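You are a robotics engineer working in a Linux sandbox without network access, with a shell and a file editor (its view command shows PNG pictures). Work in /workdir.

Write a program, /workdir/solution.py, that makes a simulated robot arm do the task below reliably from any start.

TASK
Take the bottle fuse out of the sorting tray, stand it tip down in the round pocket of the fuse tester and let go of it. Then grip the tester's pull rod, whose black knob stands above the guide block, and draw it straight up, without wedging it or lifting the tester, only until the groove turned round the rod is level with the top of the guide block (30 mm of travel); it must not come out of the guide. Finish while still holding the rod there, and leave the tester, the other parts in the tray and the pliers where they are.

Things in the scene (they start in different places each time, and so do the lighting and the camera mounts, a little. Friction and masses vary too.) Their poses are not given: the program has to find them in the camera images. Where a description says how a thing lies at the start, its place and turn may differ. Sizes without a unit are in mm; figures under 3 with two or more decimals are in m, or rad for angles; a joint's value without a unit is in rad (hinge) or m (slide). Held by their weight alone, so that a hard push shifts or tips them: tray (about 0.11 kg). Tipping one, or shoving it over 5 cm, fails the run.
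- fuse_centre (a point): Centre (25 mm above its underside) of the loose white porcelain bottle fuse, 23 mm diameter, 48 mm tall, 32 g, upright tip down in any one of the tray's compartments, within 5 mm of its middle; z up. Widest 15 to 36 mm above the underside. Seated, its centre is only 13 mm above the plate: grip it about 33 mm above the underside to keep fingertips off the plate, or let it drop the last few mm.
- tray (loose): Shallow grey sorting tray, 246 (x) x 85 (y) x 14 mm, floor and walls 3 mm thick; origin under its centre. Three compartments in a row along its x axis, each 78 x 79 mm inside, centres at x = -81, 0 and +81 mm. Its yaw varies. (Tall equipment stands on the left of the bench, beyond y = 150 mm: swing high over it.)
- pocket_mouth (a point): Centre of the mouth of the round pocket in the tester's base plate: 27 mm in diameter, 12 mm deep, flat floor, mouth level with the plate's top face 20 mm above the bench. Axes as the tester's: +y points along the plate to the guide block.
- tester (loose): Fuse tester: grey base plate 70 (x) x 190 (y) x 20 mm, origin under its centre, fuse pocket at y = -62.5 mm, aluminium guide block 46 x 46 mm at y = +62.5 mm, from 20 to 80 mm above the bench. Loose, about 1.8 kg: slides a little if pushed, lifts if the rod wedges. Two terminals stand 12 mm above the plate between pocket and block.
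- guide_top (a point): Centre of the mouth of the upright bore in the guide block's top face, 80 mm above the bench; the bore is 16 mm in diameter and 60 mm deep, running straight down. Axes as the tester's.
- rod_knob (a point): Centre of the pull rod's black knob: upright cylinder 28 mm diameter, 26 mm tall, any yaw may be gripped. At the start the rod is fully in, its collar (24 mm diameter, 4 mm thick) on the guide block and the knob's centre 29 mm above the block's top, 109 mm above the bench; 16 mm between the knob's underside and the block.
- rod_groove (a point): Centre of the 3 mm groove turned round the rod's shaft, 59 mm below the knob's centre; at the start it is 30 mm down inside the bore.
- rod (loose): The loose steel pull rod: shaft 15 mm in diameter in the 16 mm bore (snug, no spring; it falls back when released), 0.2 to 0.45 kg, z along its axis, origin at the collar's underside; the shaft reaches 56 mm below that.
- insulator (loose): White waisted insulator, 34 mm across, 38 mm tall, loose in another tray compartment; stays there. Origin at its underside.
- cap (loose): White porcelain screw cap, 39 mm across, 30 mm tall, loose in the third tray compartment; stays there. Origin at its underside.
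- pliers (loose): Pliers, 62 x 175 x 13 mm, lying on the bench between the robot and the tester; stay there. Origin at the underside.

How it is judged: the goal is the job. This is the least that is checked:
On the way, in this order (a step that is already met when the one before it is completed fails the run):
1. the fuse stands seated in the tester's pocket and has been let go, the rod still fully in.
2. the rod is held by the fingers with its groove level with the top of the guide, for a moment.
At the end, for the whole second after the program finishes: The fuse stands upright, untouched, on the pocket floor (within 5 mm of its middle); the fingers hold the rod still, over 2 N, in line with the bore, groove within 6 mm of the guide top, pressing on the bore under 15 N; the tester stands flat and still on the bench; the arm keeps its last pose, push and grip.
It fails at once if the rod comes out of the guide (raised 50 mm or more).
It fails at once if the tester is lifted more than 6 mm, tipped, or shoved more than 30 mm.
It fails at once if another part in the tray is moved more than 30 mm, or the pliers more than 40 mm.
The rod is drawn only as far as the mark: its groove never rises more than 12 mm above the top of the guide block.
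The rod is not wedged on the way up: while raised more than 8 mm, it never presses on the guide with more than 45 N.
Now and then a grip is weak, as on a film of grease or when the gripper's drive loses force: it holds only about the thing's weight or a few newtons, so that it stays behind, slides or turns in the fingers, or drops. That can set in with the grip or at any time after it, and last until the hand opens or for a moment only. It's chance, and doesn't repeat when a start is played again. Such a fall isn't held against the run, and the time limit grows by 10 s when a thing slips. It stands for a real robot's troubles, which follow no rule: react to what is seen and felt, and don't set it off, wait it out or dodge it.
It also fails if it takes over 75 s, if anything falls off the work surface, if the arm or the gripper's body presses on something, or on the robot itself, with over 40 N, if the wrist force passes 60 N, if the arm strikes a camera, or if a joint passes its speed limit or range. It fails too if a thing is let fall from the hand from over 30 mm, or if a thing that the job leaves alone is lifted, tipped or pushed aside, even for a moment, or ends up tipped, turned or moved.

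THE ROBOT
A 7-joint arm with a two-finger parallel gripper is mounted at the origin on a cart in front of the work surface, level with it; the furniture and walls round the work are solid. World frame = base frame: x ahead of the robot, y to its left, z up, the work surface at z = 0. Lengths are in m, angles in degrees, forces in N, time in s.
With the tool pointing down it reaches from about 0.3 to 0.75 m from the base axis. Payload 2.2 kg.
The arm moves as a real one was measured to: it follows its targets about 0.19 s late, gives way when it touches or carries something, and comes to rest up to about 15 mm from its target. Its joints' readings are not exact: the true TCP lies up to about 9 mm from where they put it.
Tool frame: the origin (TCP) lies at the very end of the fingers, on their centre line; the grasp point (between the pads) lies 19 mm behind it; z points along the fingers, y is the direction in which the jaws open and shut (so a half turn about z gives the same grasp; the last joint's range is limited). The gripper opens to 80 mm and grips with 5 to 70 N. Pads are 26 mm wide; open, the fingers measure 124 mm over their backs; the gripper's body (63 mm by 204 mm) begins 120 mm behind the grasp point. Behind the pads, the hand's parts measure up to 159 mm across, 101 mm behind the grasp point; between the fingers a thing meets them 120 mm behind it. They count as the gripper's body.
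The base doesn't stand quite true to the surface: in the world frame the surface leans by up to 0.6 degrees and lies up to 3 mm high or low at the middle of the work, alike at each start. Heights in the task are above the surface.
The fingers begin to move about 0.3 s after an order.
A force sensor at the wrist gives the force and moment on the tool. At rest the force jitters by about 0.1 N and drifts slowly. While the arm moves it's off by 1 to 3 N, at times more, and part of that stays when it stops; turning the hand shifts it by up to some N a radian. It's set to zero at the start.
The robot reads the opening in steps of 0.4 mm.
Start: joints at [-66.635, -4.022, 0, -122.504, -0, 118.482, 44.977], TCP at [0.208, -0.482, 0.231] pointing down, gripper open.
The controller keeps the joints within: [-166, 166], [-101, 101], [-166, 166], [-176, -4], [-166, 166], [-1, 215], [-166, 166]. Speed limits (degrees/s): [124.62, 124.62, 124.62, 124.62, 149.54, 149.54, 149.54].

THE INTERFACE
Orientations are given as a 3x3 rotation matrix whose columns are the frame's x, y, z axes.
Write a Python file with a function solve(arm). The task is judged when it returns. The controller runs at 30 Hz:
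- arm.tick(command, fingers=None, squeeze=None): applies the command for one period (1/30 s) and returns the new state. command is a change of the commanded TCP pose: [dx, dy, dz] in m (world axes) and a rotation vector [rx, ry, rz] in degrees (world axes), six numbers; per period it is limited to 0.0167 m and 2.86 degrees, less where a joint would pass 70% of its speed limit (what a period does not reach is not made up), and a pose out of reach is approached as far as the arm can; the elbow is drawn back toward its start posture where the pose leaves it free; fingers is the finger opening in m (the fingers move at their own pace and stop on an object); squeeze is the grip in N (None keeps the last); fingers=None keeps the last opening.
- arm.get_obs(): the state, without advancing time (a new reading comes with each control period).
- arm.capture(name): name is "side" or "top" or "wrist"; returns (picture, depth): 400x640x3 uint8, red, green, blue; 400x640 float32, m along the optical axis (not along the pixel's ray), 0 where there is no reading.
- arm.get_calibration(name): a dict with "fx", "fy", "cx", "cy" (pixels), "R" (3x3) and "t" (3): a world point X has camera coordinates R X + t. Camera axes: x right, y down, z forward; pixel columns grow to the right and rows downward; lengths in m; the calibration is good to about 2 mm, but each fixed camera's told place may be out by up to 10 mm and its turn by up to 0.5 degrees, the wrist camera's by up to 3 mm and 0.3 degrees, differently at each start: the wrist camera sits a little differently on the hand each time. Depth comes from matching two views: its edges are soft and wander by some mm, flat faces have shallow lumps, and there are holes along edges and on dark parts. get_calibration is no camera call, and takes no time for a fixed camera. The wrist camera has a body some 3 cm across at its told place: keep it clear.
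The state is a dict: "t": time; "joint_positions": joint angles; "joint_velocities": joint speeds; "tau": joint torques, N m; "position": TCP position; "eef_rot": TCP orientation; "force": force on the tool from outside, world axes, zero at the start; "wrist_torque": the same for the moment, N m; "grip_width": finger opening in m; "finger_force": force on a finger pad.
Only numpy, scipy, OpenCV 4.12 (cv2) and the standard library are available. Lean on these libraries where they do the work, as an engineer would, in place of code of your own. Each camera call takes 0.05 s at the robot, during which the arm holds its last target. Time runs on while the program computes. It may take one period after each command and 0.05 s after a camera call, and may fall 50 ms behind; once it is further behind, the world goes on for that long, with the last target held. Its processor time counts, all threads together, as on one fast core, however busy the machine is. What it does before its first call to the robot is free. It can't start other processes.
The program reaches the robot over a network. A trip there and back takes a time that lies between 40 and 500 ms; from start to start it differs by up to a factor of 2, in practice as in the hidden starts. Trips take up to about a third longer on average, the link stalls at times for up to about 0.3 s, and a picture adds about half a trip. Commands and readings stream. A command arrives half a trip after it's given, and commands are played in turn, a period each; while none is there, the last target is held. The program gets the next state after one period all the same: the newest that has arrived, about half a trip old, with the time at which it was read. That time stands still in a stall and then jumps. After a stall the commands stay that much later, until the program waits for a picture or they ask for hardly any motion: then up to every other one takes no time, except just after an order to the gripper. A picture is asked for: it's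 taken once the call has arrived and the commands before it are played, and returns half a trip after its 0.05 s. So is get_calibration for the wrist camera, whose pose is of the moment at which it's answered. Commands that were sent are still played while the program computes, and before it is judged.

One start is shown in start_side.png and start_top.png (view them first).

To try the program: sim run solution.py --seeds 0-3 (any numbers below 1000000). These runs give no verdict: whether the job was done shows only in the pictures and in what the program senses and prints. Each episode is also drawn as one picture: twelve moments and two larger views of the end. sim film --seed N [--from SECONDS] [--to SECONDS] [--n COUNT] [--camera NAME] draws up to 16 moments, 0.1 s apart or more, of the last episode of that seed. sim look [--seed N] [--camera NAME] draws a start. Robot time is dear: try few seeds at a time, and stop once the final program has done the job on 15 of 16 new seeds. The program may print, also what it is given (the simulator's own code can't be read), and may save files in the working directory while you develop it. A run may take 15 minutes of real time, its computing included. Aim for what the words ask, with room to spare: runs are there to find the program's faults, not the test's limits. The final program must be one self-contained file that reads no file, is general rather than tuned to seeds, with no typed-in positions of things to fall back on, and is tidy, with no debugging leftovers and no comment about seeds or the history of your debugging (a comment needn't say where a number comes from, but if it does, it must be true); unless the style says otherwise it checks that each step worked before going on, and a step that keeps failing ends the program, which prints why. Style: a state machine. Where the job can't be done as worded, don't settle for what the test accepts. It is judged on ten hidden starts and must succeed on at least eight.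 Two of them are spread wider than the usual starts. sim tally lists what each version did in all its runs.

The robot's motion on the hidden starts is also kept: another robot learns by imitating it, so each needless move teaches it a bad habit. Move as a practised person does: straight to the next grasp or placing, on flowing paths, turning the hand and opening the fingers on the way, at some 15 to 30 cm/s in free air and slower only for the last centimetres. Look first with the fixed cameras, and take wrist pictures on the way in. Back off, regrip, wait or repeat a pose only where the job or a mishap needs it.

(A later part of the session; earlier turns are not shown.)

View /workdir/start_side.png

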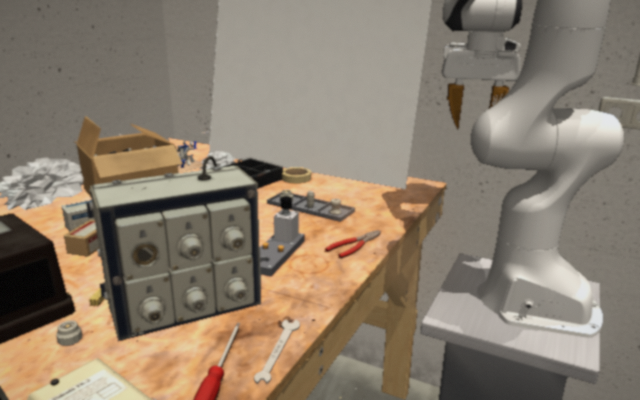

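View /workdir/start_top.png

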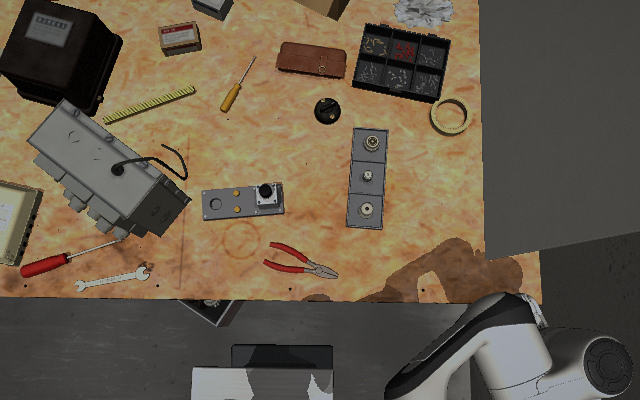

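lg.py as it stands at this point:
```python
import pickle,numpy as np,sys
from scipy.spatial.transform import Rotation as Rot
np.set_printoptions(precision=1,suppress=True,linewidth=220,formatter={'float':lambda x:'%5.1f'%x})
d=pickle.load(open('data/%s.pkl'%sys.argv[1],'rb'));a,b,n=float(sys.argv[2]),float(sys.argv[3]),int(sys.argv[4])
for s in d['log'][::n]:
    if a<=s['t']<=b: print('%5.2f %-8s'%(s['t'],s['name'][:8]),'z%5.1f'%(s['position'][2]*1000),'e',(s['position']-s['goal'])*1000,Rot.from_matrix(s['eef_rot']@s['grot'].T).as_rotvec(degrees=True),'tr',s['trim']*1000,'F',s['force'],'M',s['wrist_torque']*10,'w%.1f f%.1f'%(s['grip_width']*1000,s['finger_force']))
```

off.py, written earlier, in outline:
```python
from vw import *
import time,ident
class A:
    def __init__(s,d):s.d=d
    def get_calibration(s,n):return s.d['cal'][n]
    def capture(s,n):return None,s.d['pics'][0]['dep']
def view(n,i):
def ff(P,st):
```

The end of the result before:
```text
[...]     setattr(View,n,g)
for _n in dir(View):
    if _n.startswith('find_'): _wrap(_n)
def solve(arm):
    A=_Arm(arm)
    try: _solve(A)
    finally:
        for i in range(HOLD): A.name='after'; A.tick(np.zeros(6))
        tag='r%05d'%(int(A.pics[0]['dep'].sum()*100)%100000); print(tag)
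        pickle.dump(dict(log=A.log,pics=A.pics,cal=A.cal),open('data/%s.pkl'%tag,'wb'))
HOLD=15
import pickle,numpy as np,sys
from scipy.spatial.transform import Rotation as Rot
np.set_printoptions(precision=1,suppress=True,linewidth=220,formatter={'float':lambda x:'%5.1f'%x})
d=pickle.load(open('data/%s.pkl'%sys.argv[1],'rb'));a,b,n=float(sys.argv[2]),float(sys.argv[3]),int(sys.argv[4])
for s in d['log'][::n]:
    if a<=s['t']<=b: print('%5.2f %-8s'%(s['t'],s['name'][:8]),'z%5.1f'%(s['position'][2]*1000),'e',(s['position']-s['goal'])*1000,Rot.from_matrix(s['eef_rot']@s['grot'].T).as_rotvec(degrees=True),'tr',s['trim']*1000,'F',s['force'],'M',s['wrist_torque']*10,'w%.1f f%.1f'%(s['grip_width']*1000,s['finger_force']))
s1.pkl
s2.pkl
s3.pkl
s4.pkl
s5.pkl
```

```bash
cd /workdir && sed -n 345,810p solution.py
```

```bash
cd /workdir && python3 lg.py r38012 5.5 10 4 | cut -c1-170; cat > t1.py <<'E'
from off import *
m,top=survey('r38012')
te=m.find_tester();print(te)
tall=m.solid[m.solid[:,2]>0.14]
print(len(tall),tall.min(0),tall.max(0))
for yaw in range(-90,130,15): print(yaw, round(m.clearance([np.r_[0.540,0.100,0.027]],[S.pointing_down(yaw)])*1000,1))
import cv2
g=(m.grid/0.3*255).clip(0,255).astype(np.uint8)
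cv2.imwrite('a.png',cv2.resize(cv2.applyColorMap(g[::-1,::-1].copy(),cv2.COLORMAP_TURBO),None,fx=3,fy=3,interpolation=0))
E
python3 t1.py
```

```text

    def free_spots(self, xy):
        """Places on the bare bench, well within reach, nearest to xy first."""
        bare = ndimage.distance_transform_edt(self.grid < 0.007) * self.CELL
        spots = self.place(10 * np.argwhere(bare[::10, ::10] > 0.045))
        spots = spots[(spots[:, 0] > 0.40) & (norm(spots) < 0.64)]
        return spots[np.argsort(norm(spots - xy))][::3]


# ---------------------------------------------------------------- motion

def duration(distance, speed):
    """Time for an eased stroke at a given mean speed, and with gentle acceleration."""
    return max(distance / speed, np.sqrt(5 * distance), DT)


def stroke_path(points, start_rotation, end_rotation, bow=0.0, slowness=1.0):
    """Poses, one per period, along eased strokes that overlap so that corners are rounded.

    The hand turns during the longest level stroke, which can be bowed toward +y.
    """
    steps = np.diff(points, axis=0)
    lean, yaw = lean_and_yaw(points[0], start_rotation)
    end_lean, end_yaw = lean_and_yaw(points[-1], end_rotation)
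    main = np.argmax(norm(steps[:, :2]) + 1e-3 * norm(steps))
    spans = [duration(norm(step), TRAVEL_SPEED) for step in steps]
    spans[main] = slowness * max(spans[main], np.hypot(end_yaw - yaw, 1.3 * norm(end_lean - lean)) / 50)
    starts = [0.0]
    for before, after in zip(spans, spans[1:]):
        starts.append(starts[-1] + before - min(0.4, before / 2, after / 2))
    times = np.arange(DT, starts[-1] + spans[-1] + DT, DT)
    progress = ease((times[:, None] - starts) / spans)
    positions = points[0] + progress @ steps
    positions[:, 1] += bow * np.sin(np.pi * progress[:, main])
    turned = progress[:, main, None]
    return positions, turn(lean + turned * (end_lean - lean)) @ pointing_down(yaw + turned * (end_yaw - yaw))


def funnel_path(start, goal, start_rotation, end_rotation, speed):
    """Poses along one stroke that is lined up over the goal half way and ends straight up or down."""
    span = duration(norm(goal - start), speed)
    share = np.arange(DT, span + DT, DT)[:, None] / span
    spin = rotvec(end_rotation @ start_rotation.T)
    return (start + ease(share * [2, 2, 1]) * (goal - start),
            turn(ease(2 * share) * spin) @ start_rotation)


class Hand:
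    """Follows reference poses, and trims out the arm's sag and friction on the way."""

    def __init__(self, arm):
        self.arm = arm
        self.state = arm.get_obs()
        self.goal, self.goal_rotation = self.position, self.rotation
        self.sent, self.sent_rotation = self.position, self.rotation
        self.trail = deque([(self.goal, self.goal_rotation)] * 16, maxlen=16)
        self.recent = deque([self.state] * 4, maxlen=4)
        self.integral, self.push = np.zeros(6), np.zeros(6)
        self.load = 0.0             # weight carried
        self.order = {}

    @property
    def position(self):
        return np.array(self.state["position"])

    @property
    def rotation(self):
        return np.array(self.state["eef_rot"])

    @property
    def joints(self):
        return np.array(self.state["joint_positions"])

    @property
    def yaw(self):
        return lean_and_yaw(self.goal, self.goal_rotation)[1]

    @property
    def width(self):
        return self.state["grip_width"]

    @property
    def grip(self):
        return np.median([state["finger_force"] for state in self.recent][-3:])

    @property
    def force(self):
        return np.mean([state["force"] for state in self.recent], axis=0)

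    @property
    def speed(self):
        first, last = self.recent[0], self.recent[-1]
        return norm(last["position"] - first["position"]) / max(last["t"] - first["t"], DT)

    def fingers(self, opening, squeeze=None):
        """Send a gripper order with the next period."""
        self.order = {"fingers": opening, "squeeze": squeeze}

    def update_push(self):
        """Offset the target by enough to carry the load and most of each joint's friction."""
        _, _, at_tcp, at_flange = kinematics(self.joints)
        coasting = 0.1 * at_tcp @ np.radians(self.state["joint_velocities"])
        to_go = pose_error(self.goal, self.goal_rotation, self.position, self.rotation) - coasting
        direction = (np.degrees(np.linalg.pinv(at_tcp) @ to_go) / 0.25).clip(-1, 1)
        torque = 0.85 * JOINT_FRICTION * direction + JOINT_BIAS + self.load * at_tcp[2]
        stiffness = JOINT_STIFFNESS + at_flange.T @ FLANGE_STIFFNESS @ at_flange
        self.push += 0.5 * (at_tcp @ np.linalg.solve(stiffness, torque) - self.push)

    def update_integral(self):
        """Integrate the distance to the stretch of reference that the lagging arm should be on."""
        points = np.array([pose[0] for pose in self.trail])
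        rotations = np.array([pose[1] for pose in self.trail])
        pace = norm(points[-1] - points[0]) / (len(points) * DT)
        steps = np.diff(points[:-3], axis=0)
        errors = points[:-4] - self.position
        along = (-(errors * steps).sum(1) / np.maximum((steps * steps).sum(1), 1e-12)).clip(0, 1)
        error = min(errors + along[:, None] * steps, key=norm)
        error_turn = min(rotvec(rotations[:-3] @ self.rotation.T), key=norm)
        error = np.r_[error.clip(-0.003, 0.003), np.radians(error_turn.clip(-0.6, 0.6))]
        limit = np.array([0.015] * 3 + [0.05] * 3)
        self.integral = (self.integral + 1.1 * DT * error / (1 + (pace / 0.04) ** 2)).clip(-limit, limit)

    def step(self, goal=None, rotation=None):
        """One control period toward the given pose, or holding the last one."""
        if goal is not None:
            self.goal, self.goal_rotation = goal, rotation
        self.trail.append((self.goal, self.goal_rotation))
        self.update_push()
        trim = self.integral + self.push
        shift = capped(self.goal + trim[:3] - self.sent, 0.012)
        spin = capped(rotvec(turn(np.degrees(trim[3:])) @ self.goal_rotation @ self.sent_rotation.T), 2.7)
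        self.state = self.arm.tick(np.r_[shift, spin], **self.order)
        self.sent, self.sent_rotation, self.order = self.sent + shift, turn(spin) @ self.sent_rotation, {}
        if self.state["t"] > self.recent[-1]["t"]:
            self.recent.append(self.state)
            self.update_integral()

    def follow(self, path, stop=lambda: False):
        """Run through the poses. False if stop() cut the move short."""
        for pose in zip(*path):
            self.step(*pose)
            if stop():
                return False
        return True

    def glide(self, goal, rotation, speed, stop=lambda: False):
        return self.follow(funnel_path(self.goal, goal, self.goal_rotation, rotation, speed), stop)

    def wait(self, done, seconds):
        """Hold the reference until done(). False if that takes too long."""
        for _ in range(round(seconds / DT)):
            if done():
                return True
            self.step()
        return done()

    def within(self, level, vertical):
        error = self.goal - self.position
        return norm(error[:2]) < level and abs(error[2]) < vertical

    def stay(self):
        """Make the present pose the reference."""
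        self.goal = self.position
        self.trail.extend([(self.goal, self.goal_rotation)] * len(self.trail))

    def close_on(self, size, squeeze):
        """Close the fingers. True if they have a firm hold of something of that size."""
        self.fingers(0.0, squeeze)

        def closed():
            widths = [state["grip_width"] for state in self.recent]
            return np.ptp(widths) < 0.0005 and self.width < size + 0.004

        self.wait(closed, 1.8)
        return self.holds(size, squeeze)

    def holds(self, size, squeeze):
        return self.grip > squeeze / 2 and abs(self.width + FINGER_GIVE * self.grip - size) < 0.0045

    def empty(self):
        return self.width < 0.010

    def open_to(self, opening):
        """Open the fingers. True once they are nearly there."""
        self.fingers(opening)
        return self.wait(lambda: self.width > opening - 0.006, 1.8)


# ---------------------------------------------------------------- wrist camera

class WristCamera:
    """Takes depth pictures, corrected for the camera's seat and for the hand's true tilt."""

    def __init__(self, hand):
        self.hand = hand
        self.cal = hand.arm.get_calibration("wrist")
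        self.mount = hand.rotation.T @ self.cal["R"].T
        self.seat = hand.rotation.T @ (-self.cal["R"].T @ self.cal["t"] - hand.position)
        self.seat_checked = False
        self.level = np.eye(3)      # true orientation = level @ reported orientation

    def check_seat(self, points):
        """Shift the camera's told place until the open fingers appear where they are."""
        x, y, z = points.T
        shanks = (z > -0.06) & (z < -0.015) & (np.abs(x) < 0.02)
        fronts, middles = [], []
        for side in (1, -1):
            outward = side * y - self.hand.width / 2
            front = np.median(x[shanks & (outward > 0.004) & (outward < 0.012)])
            pad = shanks & (np.abs(outward) < 0.006) & (np.abs(x - front + 0.010) < 0.006)
            fronts.append(front)
            middles.append(np.median(y[pad]))
        shift = np.array([FINGER_FRONT - np.mean(fronts), -np.mean(middles), 0])
        self.seat_checked = True
        return np.nan_to_num(shift).clip(-0.005, 0.005)

    def look(self):
        hand = self.hand
        hand.wait(lambda: hand.speed < 0.02 and hand.within(0.006, 0.006), 1.2)
        _, depth = hand.arm.capture("wrist")
        hand.state = hand.arm.get_obs()
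        points = camera_points(depth, self.cal) @ self.mount.T
        if not self.seat_checked:
            self.seat += self.check_seat(points + self.seat)
        points += self.seat
        plane = fit_bench(points @ (self.level @ hand.rotation).T + hand.position)
        normal = np.r_[-plane[:2], 1] / np.hypot(1, norm(plane[:2]))
        self.level = align(normal, UP) @ self.level
        hand_height = normal[2] * (hand.position[2] - plane @ np.r_[hand.position[:2], 1])
        return View(points, self.seat, np.r_[hand.position[:2], hand_height],
                    self.level @ hand.rotation, hand.position[2] - hand_height, hand.width)


class View:
    """A wrist picture as points whose z is the height above the bench."""

    def __init__(self, tool_points, seat, position, rotation, bench_z, width):
        self.position, self.rotation, self.bench_z = position, rotation, bench_z
        x, y, z = tool_points.T
        finger = (z < 0.006) & (np.abs(y) > width / 2 - 0.002) & (np.abs(x) < 0.03)
        self.points = tool_points[~finger] @ rotation.T + position
        self.eye = rotation @ seat + position

    def near(self, xy, radius):
        return self.points[norm(self.points[:, :2] - xy) < radius]

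    def onto(self, points, height):
        """Where the points' lines of sight cross the given height."""
        rays = points - self.eye
        return self.eye[:2] + rays[:, :2] * ((height - self.eye[2]) / rays[:, 2:])

    def find_top(self, guess, diameter, low, high):
        """Centre of the top face of an upright round thing, between heights low and high."""
        points = self.near(guess, 0.04)
        levels = np.arange(low, high, 0.0005)
        counts = (np.abs(points[:, 2] - levels[:, None]) < 0.0015).sum(1)
        if counts.max() < 40:
            return None
        face = points[np.abs(points[:, 2] - levels[counts.argmax()]) < 0.0025]
        face = face[norm(face[:, :2] - np.median(face[:, :2], axis=0)) < 0.8 * diameter]
        if len(face) < 40:
            return None
        height = np.median(face[:, 2])
        outline = cv2.moments(cv2.convexHull(1000 * self.onto(face, height).astype(np.float32)))
        seen = 2 * np.sqrt(outline["m00"] / np.pi) / 1000
        if not (low < height < high and abs(seen / diameter - 1) < 0.25):
            return None
        return np.r_[np.array([outline["m10"], outline["m01"]]) / outline["m00"] / 1000, height]

    def find_held_fuse(self):
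        """Pose, in the tool frame, of the fuse between the fingers."""
        points = (self.points - self.position) @ self.rotation
        x, y, z = points.T
        points = points[(np.abs(y) < 0.008) & (np.abs(x) < 0.045) & (z > -0.05) & (z < 0.03)]
        if len(points) < 100:
            return None
        crest = np.median(points, axis=0) * [1, 0, 1]
        fits = []
        for angle in (0, -40, 40, -80, 80):
            axis = turn([0, angle, 0]) @ -UP
            fits.append(fit_fuse(points, Pose(crest + (0.011 + 0.009 * axis[2] ** 2) * UP, axis)))
            if fits[0].share > 0.9:
                break
        best = min(fits, key=lambda fit: fit.cost)
        return best.pose if best.share > 0.6 else None

    def find_stray_fuse(self, survey):
        """Pose of a fuse, standing or lying, that wasn't there when the survey was made."""
        points = survey.newcomers(self.points)
        for _ in range(4):
            sample = points[points[:, 2] > 0.017, :2]
            if len(sample) < 80:
                break
            sample = sample[::len(sample) // 300 + 1]
            densest = sample[(norm(sample[:, None] - sample) < 0.02).sum(1).argmax()]
            inside = norm(points[:, :2] - densest) < 0.036
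            blob, points = points[inside], points[~inside]
            if len(blob) < 100:
                continue
            middle, top = blob[:, :2].mean(0), np.percentile(blob[:, 2], 90)
            along = np.r_[np.linalg.svd(blob[:, :2] - middle, full_matrices=False)[2][0], 0]
            starts = [Pose(np.r_[middle, top - FUSE_DIAMETER / 2], side * along) for side in (1, -1)]
            if top > FUSE_LENGTH - 0.003:
                starts.append(Pose(np.r_[middle, top - FUSE_LENGTH / 2], UP))
            # A fit that has tip and cap mixed up makes up for it by sloping, so slope counts against it.
            best = min((fit_fuse(blob, start) for start in starts),
                       key=lambda fit: fit.cost * (1 + 2 * min(abs(fit.pose.axis[2]), 0.12)))
            if best.share > 0.8 and self.shows_whole_fuse(best.pose):
                return best.pose
        return None

    def shows_whole_fuse(self, pose):
        """Whether what is seen over the pose's axis is the fuse's surface, from end to end."""
        ends = pose.centre + np.outer([-0.02, 0.02], pose.axis)
        points = self.near(pose.centre[:2], 0.04)
        on_it = fuse_distance(points, pose) < 0.002
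        over_it = distance_to_line(points[:, :2], *ends[:, :2]) < 0.006
        length = 0.036 if pose.axis[2] < 0.5 else 0.02
        return (pose.centre[2] > 0.008 and pose.axis[2] > -0.4 and over_it.sum() > 50 and on_it[over_it].mean() > 0.8
                and np.ptp(points[on_it] @ pose.axis) > length)

    def crowding(self, pose, position, rotation, size):
        """Weighted count of the points, other than the fuse's, in the way of a grip of that size."""
        ends = pose.centre[:2] + np.outer([-0.014, 0.014], pose.axis[:2])
        points = self.near(pose.centre[:2], 0.08)
        points = points[(distance_to_line(points[:, :2], *ends) > 0.016) & (points[:, 2] > pose.centre[2] - 0.006)]
        neighbours = spatial.KDTree(points).query_ball_point(points, 0.002, return_length=True)
        points = points[neighbours >= 10]   # the points smeared along depth edges are sparse
        x, y, z = ((points - position) @ rotation).T
        in_line = (z < 0.006) & (np.abs(y) > size / 2 - 0.002) & (np.abs(y) < size / 2 + 0.022 - 0.25 * z)
        return np.interp(np.abs(x[in_line]), [PAD_HALF_WIDTH, 0.025], [2, 0]).sum()

    def find_pocket(self, guess):
        """Centre of the pocket's mouth: the disc through which the view goes below the plate."""
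        points = self.near(guess, 0.05)
        points = points[points[:, 2] < PLATE_TOP + 0.003]
        xy = self.onto(points, PLATE_TOP)
        floor = np.abs(points[:, 2] - POCKET_FLOOR) < 0.002
        votes, xs, ys = np.histogram2d(*(xy[floor] - guess).T, bins=50, range=[(-0.05, 0.05)] * 2)
        votes = ndimage.gaussian_filter(votes, 3)
        i, j = np.unravel_index(votes.argmax(), votes.shape)
        centre = guess + [xs[i] + 0.001, ys[j] + 0.001]
        close = norm(xy - centre) < 0.024
        xy, sunk = xy[close], points[close, 2] < PLATE_TOP - 0.004
        if sunk.sum() < 150:
            return None

        def misfit(shift):
            inside = (POCKET_RADIUS - 0.0005 - norm(xy - centre - shift / 1000)) / 0.001
            return 0.5 + 0.5 * np.tanh(inside) - sunk

        fit = optimize.least_squares(misfit, np.zeros(2))
        return centre + fit.x / 1000 if np.mean(fit.fun ** 2) < 0.08 else None


# ---------------------------------------------------------------- the job

class Job:
    """The state machine. Each state does one step, checks it, and returns the next state.

    survey > approach_fuse > grasp_fuse > carry_fuse > aim_fuse > insert_fuse > release_fuse
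           > approach_knob > grasp_knob > draw_rod > check_rod
    After a mishap: search_fuse, pick_lying_fuse and set_fuse_down lead back to approach_fuse,
    and let_rod_down leads back to approach_knob.
    """

    def __init__(self, arm):
        self.hand = Hand(arm)
        self.camera = WristCamera(self.hand)
        self.setbacks = Counter()
        self.bench_z = 0.0          # the bench in the arm's own terms, as last seen
        self.map = self.view = None
        self.fuse = self.pocket = self.knob = None      # their places (x, y)
        self.fuse_top = None        # height of the standing fuse's cap
        self.lying = None           # pose of the fuse where it lies
        self.held = None            # pose of the fuse in the tool frame
        self.in_first_place = True  # the fuse has yet to be seen by the wrist camera
        self.yaw = 0.0
        self.rod_start = self.rest_force = None

    def run(self):
        state = self.survey
        while state:
            state = state()

    def setback(self, reason, next_state):
        print(f"{self.hand.state['t']:.1f} s: {reason}")
        self.setbacks[reason] += 1
        if self.setbacks[reason] >= MAX_TRIES:
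            raise Failure(f"{reason}, {MAX_TRIES} times")
        return next_state

    # Helpers. Poses over the bench are turned into the arm's own terms by spot() and true().

    def look(self):
        self.view = self.camera.look()
        self.bench_z = self.view.bench_z
        return self.view

    def spot(self, xy, height):
        return np.r_[xy, height + self.bench_z]

    def true(self, rotation):
        return self.camera.level.T @ rotation

    def upright(self):
        return self.true(pointing_down(self.yaw))

    def pick_yaw(self, xy, height, wanted):
        """The yaw nearest the wanted one that keeps clear of tall things and of joint 7's limits."""
        def cost(yaw):
            gap = self.map.clearance([np.r_[xy, height]], [pointing_down(yaw)])
            return abs(yaw - wanted) + 6000 * max(0, 0.03 - gap)

        if cost(wanted) == 0 and -100 < wanted - heading(xy) < 180:
            return wanted
        return min((yaw for yaw in wanted + np.arange(-120, 121, 15) if -100 < yaw - heading(xy) < 180), key=cost)

    def route(self, goal, rotation, hang=0.0, bow=0.0, slowness=1.0):
        """Path up, over whatever is in the way, and down to the goal."""
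        start = self.hand.goal
        cruise = self.map.highest_along(start, goal) + self.bench_z + hang + 0.022
        points = [start]
        if norm(goal[:2] - start[:2]) > 0.03:
            if start[2] < cruise:
                points.append(np.r_[start[:2], max(cruise, goal[2])])
            if goal[2] < cruise - 0.01:
                points.append(np.r_[goal[:2], cruise])
        return stroke_path(np.array(points + [goal]), self.hand.goal_rotation, rotation, bow, slowness)

    def travel(self, goal, rotation, hang=0.0, stop=lambda: False):
        """Follow the straightest route that keeps the hand's body clear of tall things."""
        wanted = min(0.03, self.map.clearance([self.hand.goal, goal], [self.hand.goal_rotation, rotation]) - 0.005)
        options = []
        for bow in (0.0, 0.03, -0.03, 0.06, -0.06):
            path = self.route(goal, rotation, hang, bow)
            options.append((self.map.clearance(path[0][::8], path[1][::8]), path))
            if options[-1][0] > wanted:
                break
        return self.hand.follow(max(options, key=lambda option: option[0])[1], stop)

    def checked_route(self, goal, rotation, hang=0.0):
        """Path to 5 cm above an unusual pose, or None if either is out of reach or not clear."""
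        if self.map.clearance([goal], [rotation], above=0.06) < 0.012:
            return None
        for slowness in (1.0, 1.4, 2.0):
            path = self.route(goal + 0.05 * UP, rotation, hang, slowness=slowness)
            strain = joint_strain(self.hand.joints, path)
            if strain < 1:
                return path if self.map.clearance(path[0][::8], path[1][::8], above=0.06) > 0.01 else None
            if strain * slowness > 2.2:
                break
        return None

    def touch_down(self, goal, rotation, beyond, force):
        """Down to near the goal, then creep until contact is felt, or to beyond below it."""
        if self.descend(goal + 0.009 * UP, rotation, 0.07, 0.003, 0.003, 3.5):
            self.descend(goal - beyond * UP, rotation, 0.012, 0.003, 0.001, force)

    def descend(self, goal, rotation, speed, level, vertical, limit=6.0):
        """Move down to within the tolerances of the goal. False if something is met on the way."""
        hand = self.hand
        rest = hand.force

        def met():
            return hand.force[2] - rest[2] > limit
```

```text
 5.62 carry_fu z 35.7 e [ -6.0 -27.3 -47.9] [  0.1   0.1  -0.3] tr [ -2.4   5.3   7.2] F [ -0.1  -0.2  -1.7] M [ -0.0   0.6  -0.3] w19.4 f20.0
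 5.77 carry_fu z 57.0 e [-10.0 -50.9 -26.6] [  0.1   0.2  -0.3] tr [ -2.6   5.3   7.0] F [ -0.9  -0.2   0.6] M [ -1.0   0.2  -0.4] w19.4 f20.0
 5.89 carry_fu z 75.6 e [-13.9 -74.0  -8.0] [ -0.1   0.0  -0.0] tr [ -1.1  -0.3   5.7] F [ -1.1  -1.2   0.4] M [ -1.0   0.9  -0.3] w19.4 f20.0
 6.03 carry_fu z 86.9 e [-14.7 -91.2   3.4] [ -0.3  -0.2   0.0] tr [ -1.4  -2.0   5.4] F [ -0.7   0.2   2.3] M [ -1.3   0.5  -0.3] w19.4 f20.0
 6.17 carry_fu z 86.8 e [-16.8 -101.7   3.4] [ -0.1  -0.1   0.1] tr [ -1.1  -1.6   5.3] F [ -0.1  -0.5   0.2] M [ -0.9   0.3  -0.4] w19.4 f20.0
 6.29 carry_fu z 84.2 e [-19.7 -109.5   0.8] [  0.1   0.3   0.2] tr [ -0.6  -0.7   5.3] F [  1.9   0.3   0.7] M [ -0.7   0.4  -0.4] w19.4 f20.0
 6.42 carry_fu z 82.7 e [-20.9 -112.5  -0.6] [  0.1   0.4   0.2] tr [ -0.2   0.3   5.3] F [ -1.6  -1.8  -0.5] M [ -0.6   0.2  -0.4] w19.4 f20.0
 6.57 carry_fu z 82.8 e [-20.8 -109.8  -0.5] [  0.2   0.4   0.2] tr [ -0.6  -1.2   5.3] F [ -1.2   0.6  -1.0] M [ -0.3   0.2  -0.4] w19.4 f20.0
 6.67 carry_fu z 83.3 e [-22.3 -114.8   0.1] [  0.1   0.3   0.2] tr [ -2.1  -3.1   5.6] F [ -0.1  -1.0  -0.1] M [ -0.3   0.1  -0.4] w19.4 f20.0
 6.83 carry_fu z 83.7 e [-21.1 -96.9   0.6] [  0.2   0.1   0.1] tr [  2.6  -3.1   2.2] F [ -0.0  -0.9   0.1] M [ -0.0  -0.3  -0.2] w19.4 f20.0
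 6.97 carry_fu z 84.2 e [-23.3 -85.7   1.1] [  0.1  -0.1   0.1] tr [  3.3  -3.0   1.9] F [ -0.9   0.1  -2.1] M [  0.3   0.2  -0.4] w19.4 f20.0
 7.10 carry_fu z 86.4 e [-22.9 -71.9   3.3] [ -0.2  -0.5   0.2] tr [  3.5  -2.8   1.9] F [ -2.3  -0.9   0.4] M [  0.5   0.8  -0.3] w19.4 f20.0
 7.22 carry_fu z 87.9 e [-19.0 -57.3   4.8] [ -0.1  -0.4   0.3] tr [  3.7  -2.7   1.9] F [ -1.1   0.3  -0.2] M [  0.4   0.3  -0.3] w19.4 f20.0
 7.35 aim_fuse z 87.4 e [-11.8 -35.1   4.3] [  0.0  -0.3   0.2] tr [  3.8  -2.7   1.8] F [ -1.3   0.7  -0.7] M [  0.5  -0.1  -0.3] w19.4 f20.0
 7.49 aim_fuse z 85.6 e [ -6.2 -14.9   2.6] [  0.1  -0.1   0.2] tr [  4.1  -2.8   1.7] F [ -1.9   0.1  -0.4] M [  0.5  -0.2  -0.4] w19.4 f20.0
 7.49 aim_fuse z 85.6 e [ -6.2 -14.9   2.6] [  0.1  -0.1   0.2] tr [  4.5  -3.0   1.5] F [ -1.9   0.1  -0.4] M [  0.5  -0.2  -0.4] w19.4 f20.0
 7.77 aim_fuse z 83.2 e [ -2.8  -1.0   0.1] [  0.1   0.2   0.2] tr [  4.5  -3.1   1.5] F [ -1.2  -0.5  -0.5] M [ -0.7   0.8  -0.1] w19.4 f20.0
 8.48 insert_f z 82.8 e [ -0.6  -3.6  -0.2] [ -0.3   0.1   0.1] tr [  5.2   0.7   2.0] F [ -1.1  -0.5   0.2] M [ -0.8   0.9   0.2] w19.4 f20.0
 8.62 insert_f z 82.8 e [ -3.3  -4.0   2.3] [ -0.3   0.2   0.1] tr [  7.6   3.8   0.7] F [ -1.1  -0.3  -0.2] M [ -0.7   0.7   0.2] w19.4 f20.0
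 8.73 insert_f z 82.8 e [ -8.1  -4.7   7.4] [ -0.3   0.4   0.1] tr [  9.3   0.0   0.4] F [ -1.1  -0.4  -0.1] M [ -0.6   0.8   0.2] w19.4 f20.0
 8.85 insert_f z 82.8 e [-13.1  -5.4  14.3] [ -0.4   0.6   0.1] tr [  9.6  -0.7   0.4] F [ -1.7  -0.5   0.3] M [ -1.1   1.7   0.7] w19.4 f20.0
 9.00 insert_f z 81.2 e [-15.3  -6.6  20.9] [ -0.4   0.7  -0.0] tr [  9.7  -0.7   0.4] F [ -3.5  -2.6   0.7] M [ -3.4   4.4   2.4] w19.4 f20.0
 9.14 insert_f z 76.5 e [-13.5  -8.4  24.8] [ -0.5   0.6  -0.2] tr [  9.7  -0.4   0.4] F [ -5.0  -4.2   1.6] M [ -5.1   6.5   3.6] w19.4 f20.0
 9.28 insert_f z 69.8 e [-10.7 -10.4  26.4] [ -0.5   0.5  -0.2] tr [  9.7   0.0   0.5] F [ -5.3  -4.8   2.3] M [ -6.5   7.5   4.4] w19.4 f20.0
 9.41 insert_f z 61.7 e [ -8.6 -11.9  25.4] [ -0.5   0.5  -0.2] tr [  9.8   0.3   0.6] F [ -4.8  -6.6   1.3] M [ -7.0   7.4   4.4] w19.4 f20.0
 9.55 insert_f z 52.8 e [ -7.6 -12.5  21.8] [ -0.5   0.5  -0.2] tr [  9.9   0.6   0.7] F [ -4.9  -6.1   2.0] M [ -7.4   7.3   4.4] w19.4 f20.0
 9.68 insert_f z 44.8 e [ -7.2 -12.7  16.6] [ -0.5   0.6  -0.2] tr [ 10.1   0.9   0.6] F [ -5.4  -6.5   2.4] M [ -7.7   7.6   4.6] w19.4 f20.0
 9.81 carry_fu z 39.6 e [  0.4  -0.3  -1.1] [ -0.5   0.6  -0.1] tr [  5.3   2.5   3.3] F [ -9.6  -6.7  12.2] M [ -9.8  18.6   7.2] w19.4 f20.0
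 9.93 carry_fu z 39.7 e [  2.7  -3.4 -12.4] [ -0.6   0.5  -0.0] tr [ -2.1   2.8   6.7] F [-10.5  -7.6  11.7] M [ -7.3  18.3   8.4] w19.4 f20.0
(array([0.54, 0.1 ]), array([0.66, 0.07]))
546 [ 0.41 -0.66  0.14] [0.85 0.39 0.57]
-90 16.1
-75 13.5
-60 6.0
-45 0.7
-30 3.9
-15 0.0
0 0.0
15 0.0
30 0.0
45 0.7
60 3.9
75 2.1
90 5.5
105 2.8
120 5.7
```

View /workdir/a.png

```bash
cd /workdir && cat > t2.py <<'E'
from off import *
import cv2
m,top=survey('r38012')
np.set_printoptions(precision=0,suppress=True,linewidth=250)
v,d,p=view('r38012',2)
cv2.imwrite('b.png',np.vstack([d['pics'][0]['im'],d['pics'][2]['im']])[...,::-1])
tall=m.solid[m.solid[:,2]>0.1]
t=tall[S.norm(tall[:,:2]-[.54,.1])<0.15]
print((t[np.argsort(S.norm(t[:,:2]-[.54,.1]))]*1000)[:60].T)
print('yaw',S.lean_and_yaw(v.position,v.rotation), v.position*1000)
print(d['cal']['top'], -np.array(d['cal']['top']['R']).T@d['cal']['top']['t']*1000)
print(-np.array(d['cal']['wrist']['R']).T@d['cal']['wrist']['t']*1000, p['seat']*1000)
E
python3 t2.py; sim film --seed 118 --from 9 --to 10 --n 2 --camera side
```

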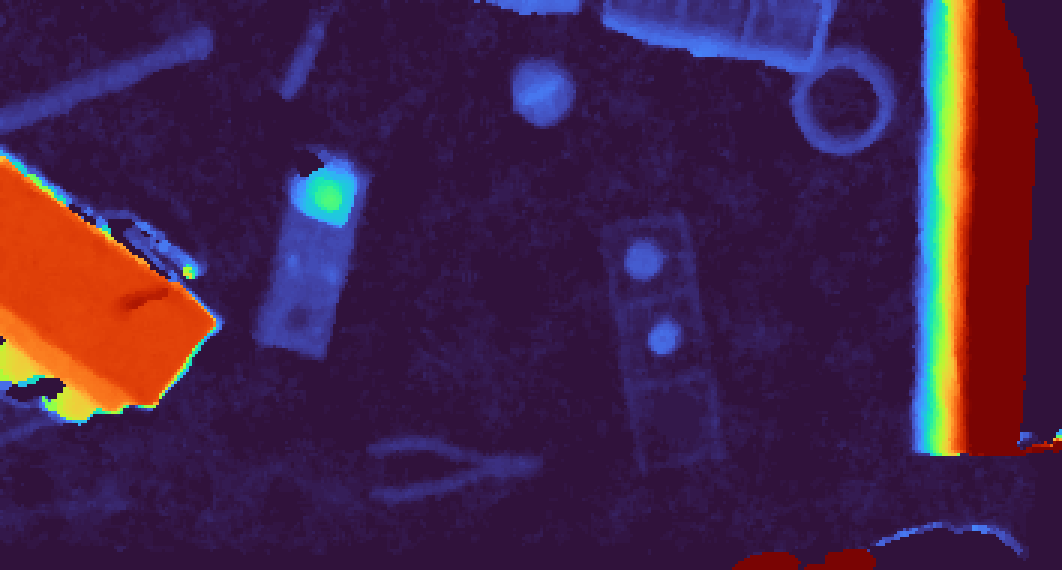

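```text
[[539. 527. 539. 551. 527. 515. 647. 575. 503. 647. 587. 647. 539. 551. 527. 563. 515. 575. 659. 503. 659. 587. 491. 659. 539. 551. 527. 563. 515. 575. 671. 503. 671. 491. 671. 539. 551. 527. 563. 479. 515. 575. 503. 467. 491.]
 [191. 191. 203. 203. 203. 203.  83. 203. 203.  71. 203.  59. 215. 215. 215. 215. 215. 215.  83. 215.  71. 215. 215.  59. 227. 227. 227. 227. 227. 227.  83. 227.  71. 227.  59. 239. 239. 239. 239. 227. 239. 239. 239. 227. 239.]
 [253. 252. 256. 253. 255. 253. 112. 115. 160. 122. 100. 121. 256. 258. 255. 258. 253. 115. 113. 254. 125. 153. 250. 120. 254. 259. 254. 261. 254. 245. 110. 254. 117. 255. 107. 254. 255. 255. 276. 254. 255. 258. 256. 164. 255.]]
yaw (array([-0.,  1.,  0.]), np.float64(11.730278286012492)) [522.  94.  81.]
{'fx': 586.5527804500571, 'fy': 586.5527804500571, 'cx': 313.5611087185869, 'cy': 194.40322804698374, 'R': array([[-0., -1.,  0.],
       [-1.,  0., -0.],
       [ 0., -0., -1.]]), 't': array([-0.,  1.,  1.])} [ 258. -107. 1405.]
[ 226. -546.  416.] [  66.   11. -185.]
picture: /workdir/pics/part_7_118.png
```

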